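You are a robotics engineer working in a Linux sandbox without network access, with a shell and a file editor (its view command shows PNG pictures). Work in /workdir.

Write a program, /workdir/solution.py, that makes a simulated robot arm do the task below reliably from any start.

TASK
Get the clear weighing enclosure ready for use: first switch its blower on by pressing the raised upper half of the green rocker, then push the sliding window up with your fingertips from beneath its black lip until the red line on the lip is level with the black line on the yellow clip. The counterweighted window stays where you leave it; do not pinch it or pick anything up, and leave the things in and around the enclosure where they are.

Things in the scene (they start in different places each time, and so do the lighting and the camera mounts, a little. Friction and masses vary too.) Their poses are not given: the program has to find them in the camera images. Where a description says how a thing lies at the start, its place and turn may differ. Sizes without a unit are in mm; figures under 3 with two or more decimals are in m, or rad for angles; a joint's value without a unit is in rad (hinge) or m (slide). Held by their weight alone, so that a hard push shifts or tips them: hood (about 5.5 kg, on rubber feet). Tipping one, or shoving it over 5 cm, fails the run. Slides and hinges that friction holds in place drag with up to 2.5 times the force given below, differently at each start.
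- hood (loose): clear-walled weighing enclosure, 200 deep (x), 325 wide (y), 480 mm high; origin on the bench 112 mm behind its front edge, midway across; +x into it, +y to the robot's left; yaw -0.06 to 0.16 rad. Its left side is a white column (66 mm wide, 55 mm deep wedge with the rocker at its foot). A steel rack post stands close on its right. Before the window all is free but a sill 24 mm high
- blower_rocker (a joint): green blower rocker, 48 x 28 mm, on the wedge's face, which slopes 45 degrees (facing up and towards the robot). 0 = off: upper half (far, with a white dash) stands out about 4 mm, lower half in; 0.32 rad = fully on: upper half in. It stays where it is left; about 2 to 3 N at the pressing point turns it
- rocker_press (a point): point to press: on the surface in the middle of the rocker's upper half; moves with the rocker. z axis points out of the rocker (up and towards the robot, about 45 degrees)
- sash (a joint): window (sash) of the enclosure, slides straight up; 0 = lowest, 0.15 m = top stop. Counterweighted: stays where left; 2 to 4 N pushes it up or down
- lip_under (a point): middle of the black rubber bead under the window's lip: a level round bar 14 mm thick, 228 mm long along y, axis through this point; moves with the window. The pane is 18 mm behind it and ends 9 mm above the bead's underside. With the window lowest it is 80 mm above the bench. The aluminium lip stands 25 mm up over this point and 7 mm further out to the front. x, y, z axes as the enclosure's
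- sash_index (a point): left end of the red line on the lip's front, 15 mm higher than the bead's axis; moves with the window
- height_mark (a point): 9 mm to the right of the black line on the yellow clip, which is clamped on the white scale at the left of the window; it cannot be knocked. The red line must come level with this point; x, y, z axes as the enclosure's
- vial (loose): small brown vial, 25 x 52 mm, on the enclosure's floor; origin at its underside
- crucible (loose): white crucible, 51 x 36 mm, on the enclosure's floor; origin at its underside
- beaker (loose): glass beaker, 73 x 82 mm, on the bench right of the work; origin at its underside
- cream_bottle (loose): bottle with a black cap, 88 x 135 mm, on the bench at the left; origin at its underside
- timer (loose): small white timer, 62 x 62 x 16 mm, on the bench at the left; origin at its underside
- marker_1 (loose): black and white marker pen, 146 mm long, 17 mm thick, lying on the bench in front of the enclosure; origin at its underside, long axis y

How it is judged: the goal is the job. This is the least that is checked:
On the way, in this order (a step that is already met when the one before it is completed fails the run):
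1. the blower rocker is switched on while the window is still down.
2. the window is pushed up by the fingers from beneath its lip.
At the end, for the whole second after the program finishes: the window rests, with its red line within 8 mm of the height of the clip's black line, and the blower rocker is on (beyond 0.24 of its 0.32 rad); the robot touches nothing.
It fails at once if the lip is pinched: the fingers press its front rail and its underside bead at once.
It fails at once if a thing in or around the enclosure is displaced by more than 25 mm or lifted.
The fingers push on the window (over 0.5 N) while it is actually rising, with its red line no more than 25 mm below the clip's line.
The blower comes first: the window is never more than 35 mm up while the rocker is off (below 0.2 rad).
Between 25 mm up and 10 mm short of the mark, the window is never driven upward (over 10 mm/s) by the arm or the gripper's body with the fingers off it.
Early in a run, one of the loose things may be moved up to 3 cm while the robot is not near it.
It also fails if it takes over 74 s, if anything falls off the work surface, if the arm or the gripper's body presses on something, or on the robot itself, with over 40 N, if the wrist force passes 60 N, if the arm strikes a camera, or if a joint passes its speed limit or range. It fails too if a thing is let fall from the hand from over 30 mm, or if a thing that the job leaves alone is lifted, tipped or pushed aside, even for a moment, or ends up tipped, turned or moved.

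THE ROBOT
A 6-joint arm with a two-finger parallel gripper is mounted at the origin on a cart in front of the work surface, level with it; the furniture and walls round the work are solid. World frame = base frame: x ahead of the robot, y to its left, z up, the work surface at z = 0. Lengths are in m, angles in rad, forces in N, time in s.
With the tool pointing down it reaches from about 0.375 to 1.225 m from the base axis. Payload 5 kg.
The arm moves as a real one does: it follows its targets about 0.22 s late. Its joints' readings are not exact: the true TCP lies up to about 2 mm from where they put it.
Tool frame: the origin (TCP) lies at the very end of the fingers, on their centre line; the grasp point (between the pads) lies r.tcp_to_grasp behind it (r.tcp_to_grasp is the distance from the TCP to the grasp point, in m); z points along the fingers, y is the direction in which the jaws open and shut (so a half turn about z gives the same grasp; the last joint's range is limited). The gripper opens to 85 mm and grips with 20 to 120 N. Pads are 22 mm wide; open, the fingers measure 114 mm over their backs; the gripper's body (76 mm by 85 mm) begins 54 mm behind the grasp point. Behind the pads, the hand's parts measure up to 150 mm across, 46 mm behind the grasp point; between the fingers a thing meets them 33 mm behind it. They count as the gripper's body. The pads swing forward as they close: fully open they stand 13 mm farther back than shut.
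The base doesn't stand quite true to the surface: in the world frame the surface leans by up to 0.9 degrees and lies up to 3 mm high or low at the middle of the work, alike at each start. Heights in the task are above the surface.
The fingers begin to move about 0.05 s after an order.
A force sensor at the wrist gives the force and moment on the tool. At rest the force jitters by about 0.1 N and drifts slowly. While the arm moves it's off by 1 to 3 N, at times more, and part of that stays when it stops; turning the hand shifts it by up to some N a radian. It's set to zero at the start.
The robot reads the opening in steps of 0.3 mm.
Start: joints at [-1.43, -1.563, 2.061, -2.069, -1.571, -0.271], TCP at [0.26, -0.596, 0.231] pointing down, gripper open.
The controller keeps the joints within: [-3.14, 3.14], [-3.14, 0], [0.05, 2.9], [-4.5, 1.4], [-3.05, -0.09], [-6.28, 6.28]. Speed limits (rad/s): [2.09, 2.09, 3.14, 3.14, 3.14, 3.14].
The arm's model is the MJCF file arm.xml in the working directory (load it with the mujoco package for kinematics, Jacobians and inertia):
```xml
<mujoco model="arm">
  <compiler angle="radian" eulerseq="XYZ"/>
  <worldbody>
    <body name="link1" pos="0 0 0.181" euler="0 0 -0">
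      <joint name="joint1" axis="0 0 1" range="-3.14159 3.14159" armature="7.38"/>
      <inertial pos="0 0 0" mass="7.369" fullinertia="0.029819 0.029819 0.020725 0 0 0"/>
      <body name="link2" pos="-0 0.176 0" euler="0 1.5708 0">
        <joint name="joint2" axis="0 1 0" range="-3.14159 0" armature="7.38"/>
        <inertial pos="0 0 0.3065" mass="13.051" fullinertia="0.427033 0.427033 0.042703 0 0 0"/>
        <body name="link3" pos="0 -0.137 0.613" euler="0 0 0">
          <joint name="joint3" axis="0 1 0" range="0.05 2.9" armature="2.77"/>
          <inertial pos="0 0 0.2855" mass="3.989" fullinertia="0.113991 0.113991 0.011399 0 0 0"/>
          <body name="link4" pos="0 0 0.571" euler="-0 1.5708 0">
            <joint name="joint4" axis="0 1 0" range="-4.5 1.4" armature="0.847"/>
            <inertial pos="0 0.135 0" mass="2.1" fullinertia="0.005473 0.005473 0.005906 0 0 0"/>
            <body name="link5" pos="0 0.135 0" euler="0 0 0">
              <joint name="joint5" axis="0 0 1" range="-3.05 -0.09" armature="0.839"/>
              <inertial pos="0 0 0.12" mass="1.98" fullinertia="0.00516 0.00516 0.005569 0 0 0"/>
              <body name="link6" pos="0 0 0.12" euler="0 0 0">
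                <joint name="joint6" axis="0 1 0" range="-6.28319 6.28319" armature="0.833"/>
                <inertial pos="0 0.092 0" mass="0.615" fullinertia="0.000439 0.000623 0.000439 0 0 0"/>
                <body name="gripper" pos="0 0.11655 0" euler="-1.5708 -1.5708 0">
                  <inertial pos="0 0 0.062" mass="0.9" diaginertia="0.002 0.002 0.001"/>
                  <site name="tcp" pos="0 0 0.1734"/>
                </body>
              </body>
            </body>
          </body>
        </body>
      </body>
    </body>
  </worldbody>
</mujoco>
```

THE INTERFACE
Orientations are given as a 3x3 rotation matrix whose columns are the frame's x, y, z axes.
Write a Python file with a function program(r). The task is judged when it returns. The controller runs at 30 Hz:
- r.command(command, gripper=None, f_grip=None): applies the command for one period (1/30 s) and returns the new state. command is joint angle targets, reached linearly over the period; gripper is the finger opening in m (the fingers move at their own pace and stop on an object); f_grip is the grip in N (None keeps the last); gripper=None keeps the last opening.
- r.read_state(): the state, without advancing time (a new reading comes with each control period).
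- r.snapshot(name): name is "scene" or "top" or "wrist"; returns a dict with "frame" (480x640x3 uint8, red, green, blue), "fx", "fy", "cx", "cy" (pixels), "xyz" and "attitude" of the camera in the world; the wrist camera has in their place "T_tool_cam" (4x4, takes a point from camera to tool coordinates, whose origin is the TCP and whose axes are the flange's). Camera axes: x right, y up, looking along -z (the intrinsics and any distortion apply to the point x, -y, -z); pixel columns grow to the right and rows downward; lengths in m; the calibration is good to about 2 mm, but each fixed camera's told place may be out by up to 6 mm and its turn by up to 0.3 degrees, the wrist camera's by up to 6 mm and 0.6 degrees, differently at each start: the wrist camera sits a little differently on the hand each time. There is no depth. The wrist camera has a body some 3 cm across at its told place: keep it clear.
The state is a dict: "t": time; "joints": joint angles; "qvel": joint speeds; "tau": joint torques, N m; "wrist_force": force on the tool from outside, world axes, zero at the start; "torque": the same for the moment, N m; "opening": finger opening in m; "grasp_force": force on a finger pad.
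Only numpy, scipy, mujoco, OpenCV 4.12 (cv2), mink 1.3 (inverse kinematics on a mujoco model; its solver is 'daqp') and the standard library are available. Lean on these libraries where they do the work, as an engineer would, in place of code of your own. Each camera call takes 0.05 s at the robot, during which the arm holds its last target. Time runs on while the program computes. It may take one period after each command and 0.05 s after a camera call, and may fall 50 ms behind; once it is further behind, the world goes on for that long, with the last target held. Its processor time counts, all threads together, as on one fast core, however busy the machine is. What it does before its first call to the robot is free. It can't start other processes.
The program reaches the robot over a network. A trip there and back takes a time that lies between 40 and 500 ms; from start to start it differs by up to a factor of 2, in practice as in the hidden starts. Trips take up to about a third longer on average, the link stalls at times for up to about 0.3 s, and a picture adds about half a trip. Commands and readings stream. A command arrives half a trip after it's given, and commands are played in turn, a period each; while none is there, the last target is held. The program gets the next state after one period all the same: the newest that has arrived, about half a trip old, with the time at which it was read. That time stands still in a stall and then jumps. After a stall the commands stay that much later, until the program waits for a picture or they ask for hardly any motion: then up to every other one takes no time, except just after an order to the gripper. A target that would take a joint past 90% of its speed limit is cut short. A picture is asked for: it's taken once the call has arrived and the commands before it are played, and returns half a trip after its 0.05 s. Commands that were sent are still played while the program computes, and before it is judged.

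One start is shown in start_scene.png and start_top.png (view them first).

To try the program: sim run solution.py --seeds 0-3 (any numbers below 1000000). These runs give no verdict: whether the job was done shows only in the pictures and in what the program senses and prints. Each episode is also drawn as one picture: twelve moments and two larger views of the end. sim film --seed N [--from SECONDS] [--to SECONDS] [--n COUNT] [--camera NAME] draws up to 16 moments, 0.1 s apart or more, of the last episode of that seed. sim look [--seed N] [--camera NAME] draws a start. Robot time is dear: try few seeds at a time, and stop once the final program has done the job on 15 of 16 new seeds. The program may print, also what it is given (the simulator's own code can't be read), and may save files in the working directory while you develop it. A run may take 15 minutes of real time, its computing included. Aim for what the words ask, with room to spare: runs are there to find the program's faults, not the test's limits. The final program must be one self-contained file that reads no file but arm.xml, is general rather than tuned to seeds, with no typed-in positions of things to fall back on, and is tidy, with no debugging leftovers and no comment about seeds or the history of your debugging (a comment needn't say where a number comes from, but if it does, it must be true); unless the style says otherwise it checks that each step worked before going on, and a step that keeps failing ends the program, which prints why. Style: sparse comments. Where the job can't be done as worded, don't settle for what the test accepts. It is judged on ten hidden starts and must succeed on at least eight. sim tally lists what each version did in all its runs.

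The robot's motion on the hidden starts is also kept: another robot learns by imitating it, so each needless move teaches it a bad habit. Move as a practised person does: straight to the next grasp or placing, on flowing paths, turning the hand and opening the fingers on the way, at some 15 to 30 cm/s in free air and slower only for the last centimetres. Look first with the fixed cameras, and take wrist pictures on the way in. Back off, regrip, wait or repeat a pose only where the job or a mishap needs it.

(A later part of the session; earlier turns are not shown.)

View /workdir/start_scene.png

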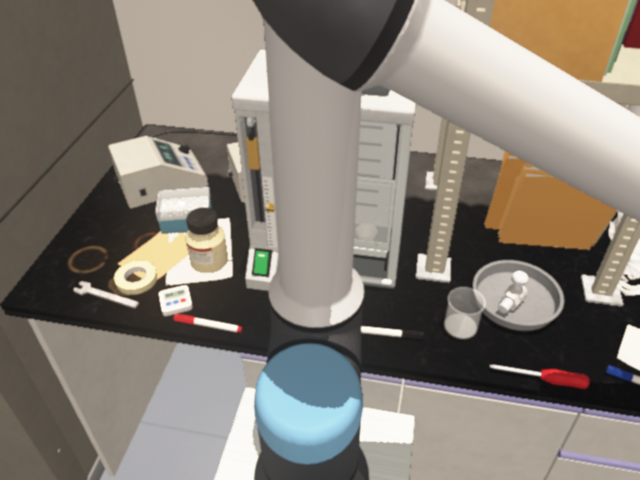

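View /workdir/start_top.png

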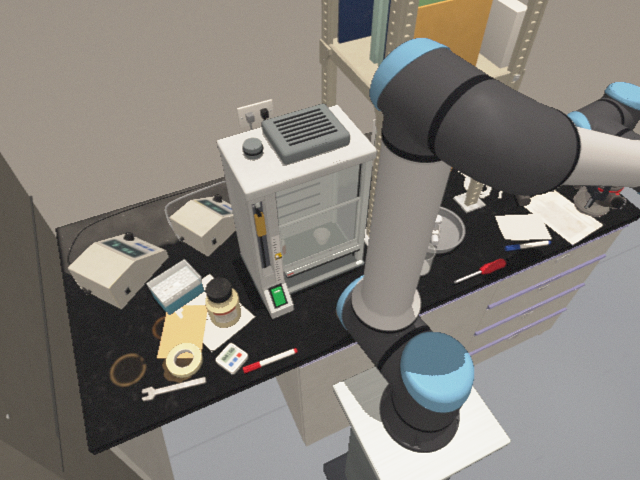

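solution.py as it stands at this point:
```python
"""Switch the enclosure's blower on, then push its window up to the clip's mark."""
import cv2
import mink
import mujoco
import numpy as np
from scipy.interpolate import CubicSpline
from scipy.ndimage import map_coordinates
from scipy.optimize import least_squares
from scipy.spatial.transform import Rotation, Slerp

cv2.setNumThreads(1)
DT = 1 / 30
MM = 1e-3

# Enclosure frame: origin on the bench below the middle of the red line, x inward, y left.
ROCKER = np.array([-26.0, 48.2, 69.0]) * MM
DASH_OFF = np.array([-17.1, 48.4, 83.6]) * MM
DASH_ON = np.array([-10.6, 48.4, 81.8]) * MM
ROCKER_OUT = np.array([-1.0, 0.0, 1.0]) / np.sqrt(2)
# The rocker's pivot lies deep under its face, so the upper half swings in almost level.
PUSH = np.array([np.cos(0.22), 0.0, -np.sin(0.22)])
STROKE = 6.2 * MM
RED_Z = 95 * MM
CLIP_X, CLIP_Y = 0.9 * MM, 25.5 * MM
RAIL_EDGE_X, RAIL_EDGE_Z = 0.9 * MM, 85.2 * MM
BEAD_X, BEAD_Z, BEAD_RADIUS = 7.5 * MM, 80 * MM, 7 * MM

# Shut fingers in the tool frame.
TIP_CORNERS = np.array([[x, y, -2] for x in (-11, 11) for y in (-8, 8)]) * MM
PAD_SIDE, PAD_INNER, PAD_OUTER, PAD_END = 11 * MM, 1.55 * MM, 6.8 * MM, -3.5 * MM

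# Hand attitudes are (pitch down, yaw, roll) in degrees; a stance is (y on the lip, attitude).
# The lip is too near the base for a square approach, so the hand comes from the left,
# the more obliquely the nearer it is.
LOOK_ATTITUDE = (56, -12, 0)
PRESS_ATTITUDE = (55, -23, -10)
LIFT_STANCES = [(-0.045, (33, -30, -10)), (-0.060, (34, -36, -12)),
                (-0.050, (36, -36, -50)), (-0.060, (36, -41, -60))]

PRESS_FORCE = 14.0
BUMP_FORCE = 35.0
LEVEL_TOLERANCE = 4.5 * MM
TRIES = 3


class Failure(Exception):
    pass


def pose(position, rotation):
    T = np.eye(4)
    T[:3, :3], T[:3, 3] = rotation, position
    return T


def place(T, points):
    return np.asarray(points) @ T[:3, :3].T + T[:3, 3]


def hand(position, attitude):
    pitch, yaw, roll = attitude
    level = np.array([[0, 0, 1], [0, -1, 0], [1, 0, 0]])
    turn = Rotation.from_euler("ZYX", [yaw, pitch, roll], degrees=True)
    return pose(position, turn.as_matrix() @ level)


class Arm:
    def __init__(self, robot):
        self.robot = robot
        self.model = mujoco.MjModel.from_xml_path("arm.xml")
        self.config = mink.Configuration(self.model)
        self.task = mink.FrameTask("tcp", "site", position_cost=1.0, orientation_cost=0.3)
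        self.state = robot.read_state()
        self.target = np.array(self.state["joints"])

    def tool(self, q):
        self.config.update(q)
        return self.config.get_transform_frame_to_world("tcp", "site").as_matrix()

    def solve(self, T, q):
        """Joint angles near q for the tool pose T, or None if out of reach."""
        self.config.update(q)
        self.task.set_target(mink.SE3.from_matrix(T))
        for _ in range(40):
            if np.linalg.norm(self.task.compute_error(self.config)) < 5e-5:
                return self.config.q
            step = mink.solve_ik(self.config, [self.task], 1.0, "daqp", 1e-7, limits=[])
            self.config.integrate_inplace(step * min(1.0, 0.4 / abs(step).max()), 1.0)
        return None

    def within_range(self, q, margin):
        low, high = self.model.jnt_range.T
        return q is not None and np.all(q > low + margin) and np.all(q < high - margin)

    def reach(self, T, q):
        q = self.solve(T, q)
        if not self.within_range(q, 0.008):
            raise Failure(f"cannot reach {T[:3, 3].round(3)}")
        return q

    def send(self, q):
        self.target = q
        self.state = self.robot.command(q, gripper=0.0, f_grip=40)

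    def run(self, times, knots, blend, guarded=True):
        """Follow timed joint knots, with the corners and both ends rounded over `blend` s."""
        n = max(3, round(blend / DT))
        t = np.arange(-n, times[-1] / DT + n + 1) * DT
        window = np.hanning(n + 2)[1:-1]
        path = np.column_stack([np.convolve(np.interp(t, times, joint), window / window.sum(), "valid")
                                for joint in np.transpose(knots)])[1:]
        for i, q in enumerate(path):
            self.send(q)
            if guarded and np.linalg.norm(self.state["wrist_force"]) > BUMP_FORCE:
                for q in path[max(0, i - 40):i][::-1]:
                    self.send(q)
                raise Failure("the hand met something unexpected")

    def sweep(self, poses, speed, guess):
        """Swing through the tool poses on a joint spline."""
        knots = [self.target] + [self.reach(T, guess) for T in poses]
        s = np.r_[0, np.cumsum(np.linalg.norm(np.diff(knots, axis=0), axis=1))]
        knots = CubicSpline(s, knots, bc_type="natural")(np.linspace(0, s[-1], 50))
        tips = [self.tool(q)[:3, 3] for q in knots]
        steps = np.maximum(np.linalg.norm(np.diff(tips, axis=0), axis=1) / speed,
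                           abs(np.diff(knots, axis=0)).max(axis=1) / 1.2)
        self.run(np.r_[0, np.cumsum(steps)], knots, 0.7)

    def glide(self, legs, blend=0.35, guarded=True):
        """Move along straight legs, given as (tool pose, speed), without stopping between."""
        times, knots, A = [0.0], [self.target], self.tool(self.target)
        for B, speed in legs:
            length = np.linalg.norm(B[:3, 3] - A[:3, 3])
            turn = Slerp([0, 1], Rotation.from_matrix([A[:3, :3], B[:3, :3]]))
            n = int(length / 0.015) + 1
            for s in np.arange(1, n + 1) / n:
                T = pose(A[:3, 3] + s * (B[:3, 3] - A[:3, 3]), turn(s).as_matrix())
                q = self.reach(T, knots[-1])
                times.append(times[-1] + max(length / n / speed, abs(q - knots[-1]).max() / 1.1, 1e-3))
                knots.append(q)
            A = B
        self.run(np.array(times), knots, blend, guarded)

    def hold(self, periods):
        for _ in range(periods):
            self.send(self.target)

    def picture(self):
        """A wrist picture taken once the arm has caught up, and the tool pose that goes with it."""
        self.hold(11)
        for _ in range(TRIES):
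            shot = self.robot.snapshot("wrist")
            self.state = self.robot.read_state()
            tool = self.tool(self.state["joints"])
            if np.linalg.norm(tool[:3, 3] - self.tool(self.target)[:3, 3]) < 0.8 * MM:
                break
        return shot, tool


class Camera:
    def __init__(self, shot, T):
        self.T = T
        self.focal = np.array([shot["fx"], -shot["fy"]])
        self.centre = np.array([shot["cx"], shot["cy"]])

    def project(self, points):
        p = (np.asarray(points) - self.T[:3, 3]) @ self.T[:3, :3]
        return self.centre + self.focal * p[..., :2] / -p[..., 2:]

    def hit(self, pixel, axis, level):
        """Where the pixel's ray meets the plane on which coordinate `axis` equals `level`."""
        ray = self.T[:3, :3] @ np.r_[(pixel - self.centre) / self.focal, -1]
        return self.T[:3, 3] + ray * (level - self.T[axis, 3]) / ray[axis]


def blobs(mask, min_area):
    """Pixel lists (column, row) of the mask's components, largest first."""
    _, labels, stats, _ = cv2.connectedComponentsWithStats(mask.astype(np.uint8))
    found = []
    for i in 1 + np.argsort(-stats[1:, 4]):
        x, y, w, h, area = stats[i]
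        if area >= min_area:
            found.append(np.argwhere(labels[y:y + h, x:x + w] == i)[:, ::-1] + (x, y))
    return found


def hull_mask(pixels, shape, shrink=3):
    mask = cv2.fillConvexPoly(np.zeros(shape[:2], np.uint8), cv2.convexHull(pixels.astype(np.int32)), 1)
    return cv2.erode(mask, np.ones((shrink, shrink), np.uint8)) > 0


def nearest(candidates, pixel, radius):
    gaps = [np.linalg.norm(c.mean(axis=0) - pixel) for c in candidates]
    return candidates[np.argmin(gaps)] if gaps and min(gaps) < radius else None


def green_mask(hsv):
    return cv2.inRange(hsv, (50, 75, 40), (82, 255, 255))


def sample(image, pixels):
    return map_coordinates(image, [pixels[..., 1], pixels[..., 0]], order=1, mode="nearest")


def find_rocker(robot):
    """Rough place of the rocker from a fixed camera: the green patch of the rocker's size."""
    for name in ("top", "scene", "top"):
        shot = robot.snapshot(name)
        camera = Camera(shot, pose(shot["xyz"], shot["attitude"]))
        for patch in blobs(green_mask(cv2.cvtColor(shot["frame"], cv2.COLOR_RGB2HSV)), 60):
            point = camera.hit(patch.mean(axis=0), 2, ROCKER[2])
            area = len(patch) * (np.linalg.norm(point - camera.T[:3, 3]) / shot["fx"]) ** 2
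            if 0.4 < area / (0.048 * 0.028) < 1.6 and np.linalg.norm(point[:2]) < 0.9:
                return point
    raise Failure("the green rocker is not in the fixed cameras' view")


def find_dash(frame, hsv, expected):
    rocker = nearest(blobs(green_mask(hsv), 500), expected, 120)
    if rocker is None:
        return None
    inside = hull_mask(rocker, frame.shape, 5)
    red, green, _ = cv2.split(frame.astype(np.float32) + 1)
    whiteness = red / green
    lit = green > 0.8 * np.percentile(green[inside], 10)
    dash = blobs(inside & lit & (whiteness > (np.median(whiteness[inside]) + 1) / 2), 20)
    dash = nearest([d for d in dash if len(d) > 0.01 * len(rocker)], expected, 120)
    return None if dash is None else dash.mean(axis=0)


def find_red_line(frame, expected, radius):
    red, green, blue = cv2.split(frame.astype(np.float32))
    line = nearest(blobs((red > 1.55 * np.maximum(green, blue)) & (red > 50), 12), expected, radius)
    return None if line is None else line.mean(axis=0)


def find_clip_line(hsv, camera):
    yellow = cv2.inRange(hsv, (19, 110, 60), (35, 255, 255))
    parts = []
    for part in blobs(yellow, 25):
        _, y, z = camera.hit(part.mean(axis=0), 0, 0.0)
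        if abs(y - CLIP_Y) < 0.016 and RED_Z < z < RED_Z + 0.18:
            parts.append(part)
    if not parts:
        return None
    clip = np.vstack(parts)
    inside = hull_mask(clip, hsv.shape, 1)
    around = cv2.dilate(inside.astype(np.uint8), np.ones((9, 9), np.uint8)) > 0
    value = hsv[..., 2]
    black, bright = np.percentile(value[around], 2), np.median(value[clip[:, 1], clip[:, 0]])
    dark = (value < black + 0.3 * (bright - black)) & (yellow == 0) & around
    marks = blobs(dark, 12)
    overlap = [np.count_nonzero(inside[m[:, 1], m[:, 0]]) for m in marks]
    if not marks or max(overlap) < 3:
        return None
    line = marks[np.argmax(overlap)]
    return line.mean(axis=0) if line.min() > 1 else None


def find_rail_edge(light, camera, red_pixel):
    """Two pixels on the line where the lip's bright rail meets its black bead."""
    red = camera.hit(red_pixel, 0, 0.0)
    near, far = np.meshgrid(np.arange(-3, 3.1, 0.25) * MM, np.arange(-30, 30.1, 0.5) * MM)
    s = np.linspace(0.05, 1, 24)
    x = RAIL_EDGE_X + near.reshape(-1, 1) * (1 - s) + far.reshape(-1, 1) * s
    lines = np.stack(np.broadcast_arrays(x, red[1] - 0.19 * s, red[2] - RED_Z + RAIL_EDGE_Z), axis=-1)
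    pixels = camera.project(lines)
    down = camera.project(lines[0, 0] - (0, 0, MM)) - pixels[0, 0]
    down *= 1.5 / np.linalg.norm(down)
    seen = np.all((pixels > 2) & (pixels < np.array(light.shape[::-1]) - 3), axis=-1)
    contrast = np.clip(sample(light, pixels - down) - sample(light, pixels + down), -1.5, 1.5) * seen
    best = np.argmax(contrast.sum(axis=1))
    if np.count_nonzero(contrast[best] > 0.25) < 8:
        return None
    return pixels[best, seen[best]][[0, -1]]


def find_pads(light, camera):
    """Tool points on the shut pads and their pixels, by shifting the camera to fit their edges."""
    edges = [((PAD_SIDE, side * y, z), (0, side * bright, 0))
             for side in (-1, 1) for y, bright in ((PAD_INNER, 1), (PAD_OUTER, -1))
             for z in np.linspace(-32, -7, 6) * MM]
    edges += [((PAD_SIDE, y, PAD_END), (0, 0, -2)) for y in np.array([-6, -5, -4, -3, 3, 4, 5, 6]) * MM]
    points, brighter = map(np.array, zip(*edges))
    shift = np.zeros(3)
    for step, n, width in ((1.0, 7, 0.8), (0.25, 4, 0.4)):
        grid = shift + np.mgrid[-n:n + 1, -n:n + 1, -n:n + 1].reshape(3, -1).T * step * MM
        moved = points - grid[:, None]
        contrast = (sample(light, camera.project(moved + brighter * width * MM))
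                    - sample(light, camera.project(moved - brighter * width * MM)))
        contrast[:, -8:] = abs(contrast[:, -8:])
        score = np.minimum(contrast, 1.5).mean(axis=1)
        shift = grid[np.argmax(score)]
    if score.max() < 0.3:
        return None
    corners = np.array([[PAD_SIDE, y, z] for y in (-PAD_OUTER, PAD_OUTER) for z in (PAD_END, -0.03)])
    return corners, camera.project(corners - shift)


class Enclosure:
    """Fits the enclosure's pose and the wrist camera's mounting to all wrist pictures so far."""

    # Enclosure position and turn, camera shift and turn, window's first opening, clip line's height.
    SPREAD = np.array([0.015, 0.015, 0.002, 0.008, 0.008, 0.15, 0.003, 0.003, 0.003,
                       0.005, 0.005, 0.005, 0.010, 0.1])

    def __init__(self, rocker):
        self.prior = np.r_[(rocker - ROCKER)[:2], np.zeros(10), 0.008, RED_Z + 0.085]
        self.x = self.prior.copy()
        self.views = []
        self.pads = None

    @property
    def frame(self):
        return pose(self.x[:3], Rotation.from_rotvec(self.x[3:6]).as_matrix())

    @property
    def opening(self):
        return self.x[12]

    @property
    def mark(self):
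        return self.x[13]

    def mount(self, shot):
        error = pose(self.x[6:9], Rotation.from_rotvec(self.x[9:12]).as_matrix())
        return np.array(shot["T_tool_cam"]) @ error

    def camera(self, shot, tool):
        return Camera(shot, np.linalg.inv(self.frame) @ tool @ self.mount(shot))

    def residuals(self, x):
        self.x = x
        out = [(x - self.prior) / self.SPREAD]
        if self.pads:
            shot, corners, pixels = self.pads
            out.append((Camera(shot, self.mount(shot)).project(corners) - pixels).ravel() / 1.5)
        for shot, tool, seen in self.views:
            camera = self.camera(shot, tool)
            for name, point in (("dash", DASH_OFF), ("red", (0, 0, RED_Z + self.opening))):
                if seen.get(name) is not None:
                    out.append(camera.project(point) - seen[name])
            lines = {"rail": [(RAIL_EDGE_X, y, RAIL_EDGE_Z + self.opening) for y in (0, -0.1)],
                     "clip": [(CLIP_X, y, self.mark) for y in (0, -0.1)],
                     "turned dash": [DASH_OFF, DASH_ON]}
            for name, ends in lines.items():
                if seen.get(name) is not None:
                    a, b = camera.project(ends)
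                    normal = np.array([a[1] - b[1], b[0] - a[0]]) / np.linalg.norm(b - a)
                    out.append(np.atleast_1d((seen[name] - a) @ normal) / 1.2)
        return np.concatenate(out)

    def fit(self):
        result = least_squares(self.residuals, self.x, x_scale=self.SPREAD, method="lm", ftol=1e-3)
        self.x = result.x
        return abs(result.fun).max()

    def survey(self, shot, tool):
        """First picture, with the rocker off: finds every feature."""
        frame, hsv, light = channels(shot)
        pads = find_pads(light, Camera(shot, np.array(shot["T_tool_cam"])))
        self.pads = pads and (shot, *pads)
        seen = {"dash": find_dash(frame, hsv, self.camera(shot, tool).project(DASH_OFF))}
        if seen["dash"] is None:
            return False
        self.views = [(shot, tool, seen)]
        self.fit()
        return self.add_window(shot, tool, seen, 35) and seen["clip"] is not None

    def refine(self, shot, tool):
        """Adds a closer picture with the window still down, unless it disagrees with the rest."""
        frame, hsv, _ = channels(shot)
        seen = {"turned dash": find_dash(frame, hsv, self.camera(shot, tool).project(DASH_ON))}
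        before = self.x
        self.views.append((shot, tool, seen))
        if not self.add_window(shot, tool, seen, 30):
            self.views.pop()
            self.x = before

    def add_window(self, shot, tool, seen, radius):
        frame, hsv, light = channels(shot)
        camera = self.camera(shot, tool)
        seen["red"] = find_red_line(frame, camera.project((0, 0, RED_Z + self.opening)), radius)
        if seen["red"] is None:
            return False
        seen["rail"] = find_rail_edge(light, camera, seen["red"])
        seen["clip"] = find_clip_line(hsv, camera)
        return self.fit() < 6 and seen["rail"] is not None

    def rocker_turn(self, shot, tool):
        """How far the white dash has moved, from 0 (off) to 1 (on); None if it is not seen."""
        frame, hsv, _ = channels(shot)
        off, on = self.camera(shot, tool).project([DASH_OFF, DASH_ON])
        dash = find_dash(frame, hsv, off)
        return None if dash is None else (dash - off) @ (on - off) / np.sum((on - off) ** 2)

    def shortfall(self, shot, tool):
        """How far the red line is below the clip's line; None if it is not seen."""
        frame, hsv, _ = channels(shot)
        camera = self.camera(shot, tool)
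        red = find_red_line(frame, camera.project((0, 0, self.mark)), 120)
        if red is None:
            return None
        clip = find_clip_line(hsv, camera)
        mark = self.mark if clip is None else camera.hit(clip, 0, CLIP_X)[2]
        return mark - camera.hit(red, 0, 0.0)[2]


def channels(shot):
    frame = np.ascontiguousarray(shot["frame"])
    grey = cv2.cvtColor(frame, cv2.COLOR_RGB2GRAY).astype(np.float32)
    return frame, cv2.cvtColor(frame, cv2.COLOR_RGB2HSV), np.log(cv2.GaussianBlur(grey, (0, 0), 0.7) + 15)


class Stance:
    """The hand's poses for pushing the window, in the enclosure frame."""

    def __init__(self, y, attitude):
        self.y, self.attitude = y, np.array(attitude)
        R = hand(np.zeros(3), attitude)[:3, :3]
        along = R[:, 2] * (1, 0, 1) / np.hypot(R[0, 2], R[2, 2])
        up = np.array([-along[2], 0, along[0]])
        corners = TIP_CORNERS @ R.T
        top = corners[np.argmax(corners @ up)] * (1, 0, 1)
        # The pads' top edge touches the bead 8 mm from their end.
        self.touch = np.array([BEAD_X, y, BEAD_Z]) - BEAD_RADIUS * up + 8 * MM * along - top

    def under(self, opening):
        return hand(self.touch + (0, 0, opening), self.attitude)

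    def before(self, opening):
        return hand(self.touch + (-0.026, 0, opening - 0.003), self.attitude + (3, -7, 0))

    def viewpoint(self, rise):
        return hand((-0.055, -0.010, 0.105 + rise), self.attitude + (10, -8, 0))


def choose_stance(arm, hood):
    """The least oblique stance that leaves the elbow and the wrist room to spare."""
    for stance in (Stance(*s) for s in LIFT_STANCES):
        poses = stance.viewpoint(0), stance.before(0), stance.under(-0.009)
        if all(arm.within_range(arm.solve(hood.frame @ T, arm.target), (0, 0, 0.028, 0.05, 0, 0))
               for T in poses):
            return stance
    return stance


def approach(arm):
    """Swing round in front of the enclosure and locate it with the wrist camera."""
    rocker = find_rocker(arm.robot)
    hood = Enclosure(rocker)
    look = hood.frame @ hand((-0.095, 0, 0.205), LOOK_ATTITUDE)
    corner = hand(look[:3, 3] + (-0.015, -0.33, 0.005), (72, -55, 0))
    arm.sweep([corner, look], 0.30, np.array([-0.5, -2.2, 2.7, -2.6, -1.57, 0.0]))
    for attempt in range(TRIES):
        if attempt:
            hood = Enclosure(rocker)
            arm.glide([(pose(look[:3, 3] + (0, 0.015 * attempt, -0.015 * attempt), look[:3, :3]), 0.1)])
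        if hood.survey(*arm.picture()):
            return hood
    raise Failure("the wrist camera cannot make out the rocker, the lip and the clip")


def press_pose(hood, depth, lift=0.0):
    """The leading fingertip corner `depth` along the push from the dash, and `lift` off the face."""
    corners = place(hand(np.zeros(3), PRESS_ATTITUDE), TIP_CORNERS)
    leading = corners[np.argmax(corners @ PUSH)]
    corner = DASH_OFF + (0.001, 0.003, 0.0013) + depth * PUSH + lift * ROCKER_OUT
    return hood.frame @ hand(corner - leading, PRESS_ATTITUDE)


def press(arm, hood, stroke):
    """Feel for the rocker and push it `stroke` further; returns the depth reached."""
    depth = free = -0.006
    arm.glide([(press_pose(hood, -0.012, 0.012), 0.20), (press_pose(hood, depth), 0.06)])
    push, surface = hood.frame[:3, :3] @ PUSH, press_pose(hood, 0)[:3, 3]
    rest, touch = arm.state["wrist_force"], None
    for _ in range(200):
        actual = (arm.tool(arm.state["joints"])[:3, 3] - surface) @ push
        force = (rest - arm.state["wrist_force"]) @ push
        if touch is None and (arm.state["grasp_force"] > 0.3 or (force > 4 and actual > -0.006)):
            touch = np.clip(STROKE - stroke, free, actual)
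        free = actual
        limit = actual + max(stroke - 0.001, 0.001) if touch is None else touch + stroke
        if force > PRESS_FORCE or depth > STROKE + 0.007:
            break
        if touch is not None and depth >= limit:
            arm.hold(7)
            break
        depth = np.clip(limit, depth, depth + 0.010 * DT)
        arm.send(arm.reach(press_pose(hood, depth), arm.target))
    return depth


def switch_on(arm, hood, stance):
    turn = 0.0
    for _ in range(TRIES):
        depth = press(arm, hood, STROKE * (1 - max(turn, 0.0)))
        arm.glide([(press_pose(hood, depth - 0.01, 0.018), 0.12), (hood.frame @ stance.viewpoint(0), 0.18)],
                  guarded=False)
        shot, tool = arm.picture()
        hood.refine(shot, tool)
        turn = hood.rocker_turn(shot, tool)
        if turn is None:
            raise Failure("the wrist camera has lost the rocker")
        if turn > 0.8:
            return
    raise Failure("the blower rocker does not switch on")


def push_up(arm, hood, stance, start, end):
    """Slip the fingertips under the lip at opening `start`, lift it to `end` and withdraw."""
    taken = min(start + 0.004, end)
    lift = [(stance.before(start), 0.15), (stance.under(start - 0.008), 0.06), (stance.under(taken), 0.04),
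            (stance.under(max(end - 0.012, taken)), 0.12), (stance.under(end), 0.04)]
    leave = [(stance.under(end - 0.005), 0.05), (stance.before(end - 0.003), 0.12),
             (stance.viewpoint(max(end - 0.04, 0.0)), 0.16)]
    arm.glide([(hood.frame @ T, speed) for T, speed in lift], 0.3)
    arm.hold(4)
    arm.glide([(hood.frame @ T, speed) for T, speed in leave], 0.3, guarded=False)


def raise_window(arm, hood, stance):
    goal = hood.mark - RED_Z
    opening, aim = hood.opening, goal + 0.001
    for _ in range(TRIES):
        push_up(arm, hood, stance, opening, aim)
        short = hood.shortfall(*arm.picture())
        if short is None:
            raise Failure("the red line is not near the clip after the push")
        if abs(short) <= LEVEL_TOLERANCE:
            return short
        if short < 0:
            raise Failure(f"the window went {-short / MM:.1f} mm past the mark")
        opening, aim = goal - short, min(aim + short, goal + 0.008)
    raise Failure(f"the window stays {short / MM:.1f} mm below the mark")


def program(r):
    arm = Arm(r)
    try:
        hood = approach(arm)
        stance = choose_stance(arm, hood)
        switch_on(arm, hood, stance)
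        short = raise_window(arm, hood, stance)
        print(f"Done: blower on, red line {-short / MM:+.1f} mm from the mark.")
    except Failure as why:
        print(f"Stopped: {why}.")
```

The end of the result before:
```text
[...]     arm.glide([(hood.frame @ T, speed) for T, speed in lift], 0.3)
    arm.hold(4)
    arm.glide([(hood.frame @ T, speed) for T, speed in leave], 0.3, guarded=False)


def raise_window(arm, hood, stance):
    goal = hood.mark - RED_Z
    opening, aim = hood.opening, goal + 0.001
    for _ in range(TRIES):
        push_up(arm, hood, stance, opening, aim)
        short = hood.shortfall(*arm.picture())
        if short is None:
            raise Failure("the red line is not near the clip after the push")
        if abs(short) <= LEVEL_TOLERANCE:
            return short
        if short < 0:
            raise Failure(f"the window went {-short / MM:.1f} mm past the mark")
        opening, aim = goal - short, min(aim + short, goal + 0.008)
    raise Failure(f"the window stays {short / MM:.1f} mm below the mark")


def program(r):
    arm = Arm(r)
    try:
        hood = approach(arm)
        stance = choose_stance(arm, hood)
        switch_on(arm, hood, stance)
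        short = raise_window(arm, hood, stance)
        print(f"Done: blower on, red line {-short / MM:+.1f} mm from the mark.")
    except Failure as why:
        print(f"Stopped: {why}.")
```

```bash
cd /workdir; python - <<'E'
s=open('solution.py').read()
s=s.replace("self.y, self.attitude = y, np.array(attitude)","self.attitude = np.array(attitude)")
s=s.replace("SPREAD = np.array([0.015, 0.015,","SPREAD = np.array([0.020, 0.020,")
s=s.replace("def hull_mask(pixels, shape, shrink=3)","def hull_mask(pixels, shape, shrink=1)").replace("hull_mask(clip, hsv.shape, 1)","hull_mask(clip, hsv.shape)")
s=s.replace('''    rocker = find_rocker(arm.robot)
    hood = Enclosure(rocker)
''','''    hood = Enclosure(find_rocker(arm.robot))
''')
s=s.replace('''            hood = Enclosure(rocker)
            arm.glide([(pose(look[:3, 3] + (0, 0.015 * attempt, -0.015 * attempt), look[:3, :3]), 0.1)])
''','''            hood = Enclosure(place(hood.frame, ROCKER))
            arm.glide([(hood.frame @ hand((-0.095, 0.015 * attempt, 0.19), LOOK_ATTITUDE), 0.1)])
''')
s=s.replace('''        turn = hood.rocker_turn(shot, tool)
''','''        before, turn = turn, hood.rocker_turn(shot, tool)
''')
s=s.replace('''        if turn > 0.8:
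''','''        at_its_stop = turn > 0.65 and abs(turn - before) < 0.06
        if turn > 0.8 or at_its_stop:
''')
s=s.replace("        contrast[:, -8:] = abs(contrast[:, -8:])\n","        contrast[:, -8:] = abs(contrast[:, -8:])  # anything may lie behind the pads' end\n")
open('solution.py','w').write(s)
E
python mock.py | grep -c FAIL; sim run solution.py --seeds 200-203
```

```text
0
seed 200: ran (13.96 s, 0.05 s of it while the program computed)
  peaks (forces smoothed over 0.04 s; joint_speed as a share of its limit): {'wrist_N': 8.9, 'joint_speed': 0.51}
  printed:
    Done: blower on, red line +1.4 mm from the mark.
seed 201: ran (14.26 s, 0.06 s of it while the program computed)
  peaks (forces smoothed over 0.04 s; joint_speed as a share of its limit): {'wrist_N': 8.84, 'joint_speed': 0.52}
  printed:
    Done: blower on, red line -0.5 mm from the mark.
seed 202: ran (13.84 s, 0.05 s of it while the program computed)
  peaks (forces smoothed over 0.04 s; joint_speed as a share of its limit): {'wrist_N': 15.59, 'joint_speed': 0.42}
  printed:
    Done: blower on, red line -1.5 mm from the mark.
seed 203: ran (17.69 s, 0.06 s of it while the program computed)
  peaks (forces smoothed over 0.04 s; joint_speed as a share of its limit): {'wrist_N': 12.91, 'joint_speed': 0.46}
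  printed:
    Done: blower on, red line -0.2 mm from the mark.
seed 200 drawn, picture: /workdir/pics/film_22_200.png
seed 201 drawn, picture: /workdir/pics/film_22_201.png
seed 202 drawn, picture: /workdir/pics/film_22_202.png
seed 203 drawn, picture: /workdir/pics/film_22_203.png
4 run
```

View /workdir/pics/film_22_203.png

```bash
cd /workdir; sim film --seed 203 --from 3.5 --to 17.6 --n 16 --camera wrist
```

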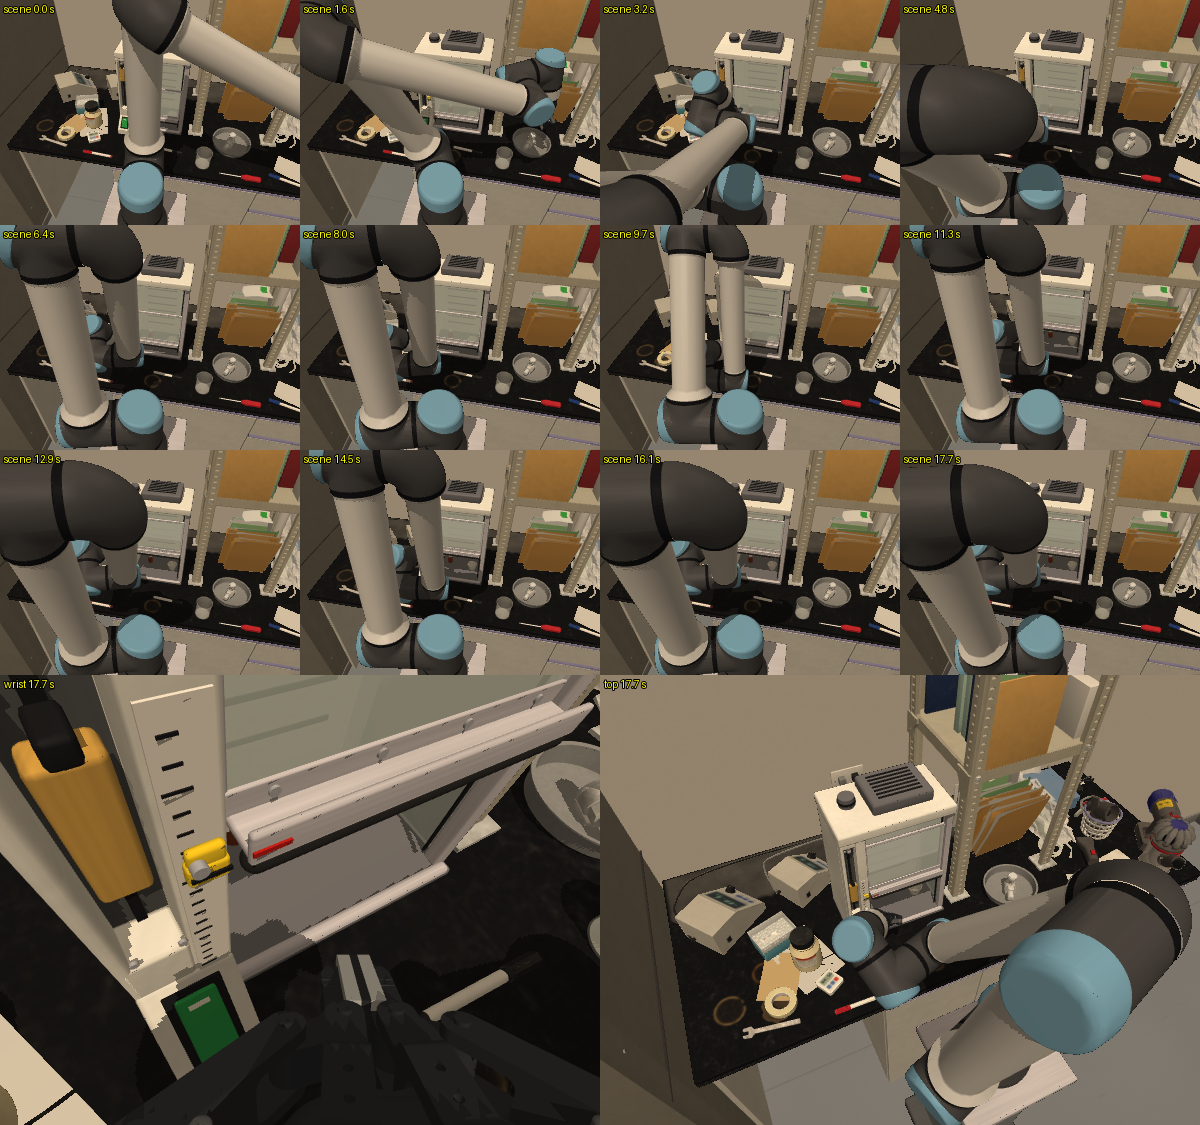

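```text
picture: /workdir/pics/part_1_203.png
```

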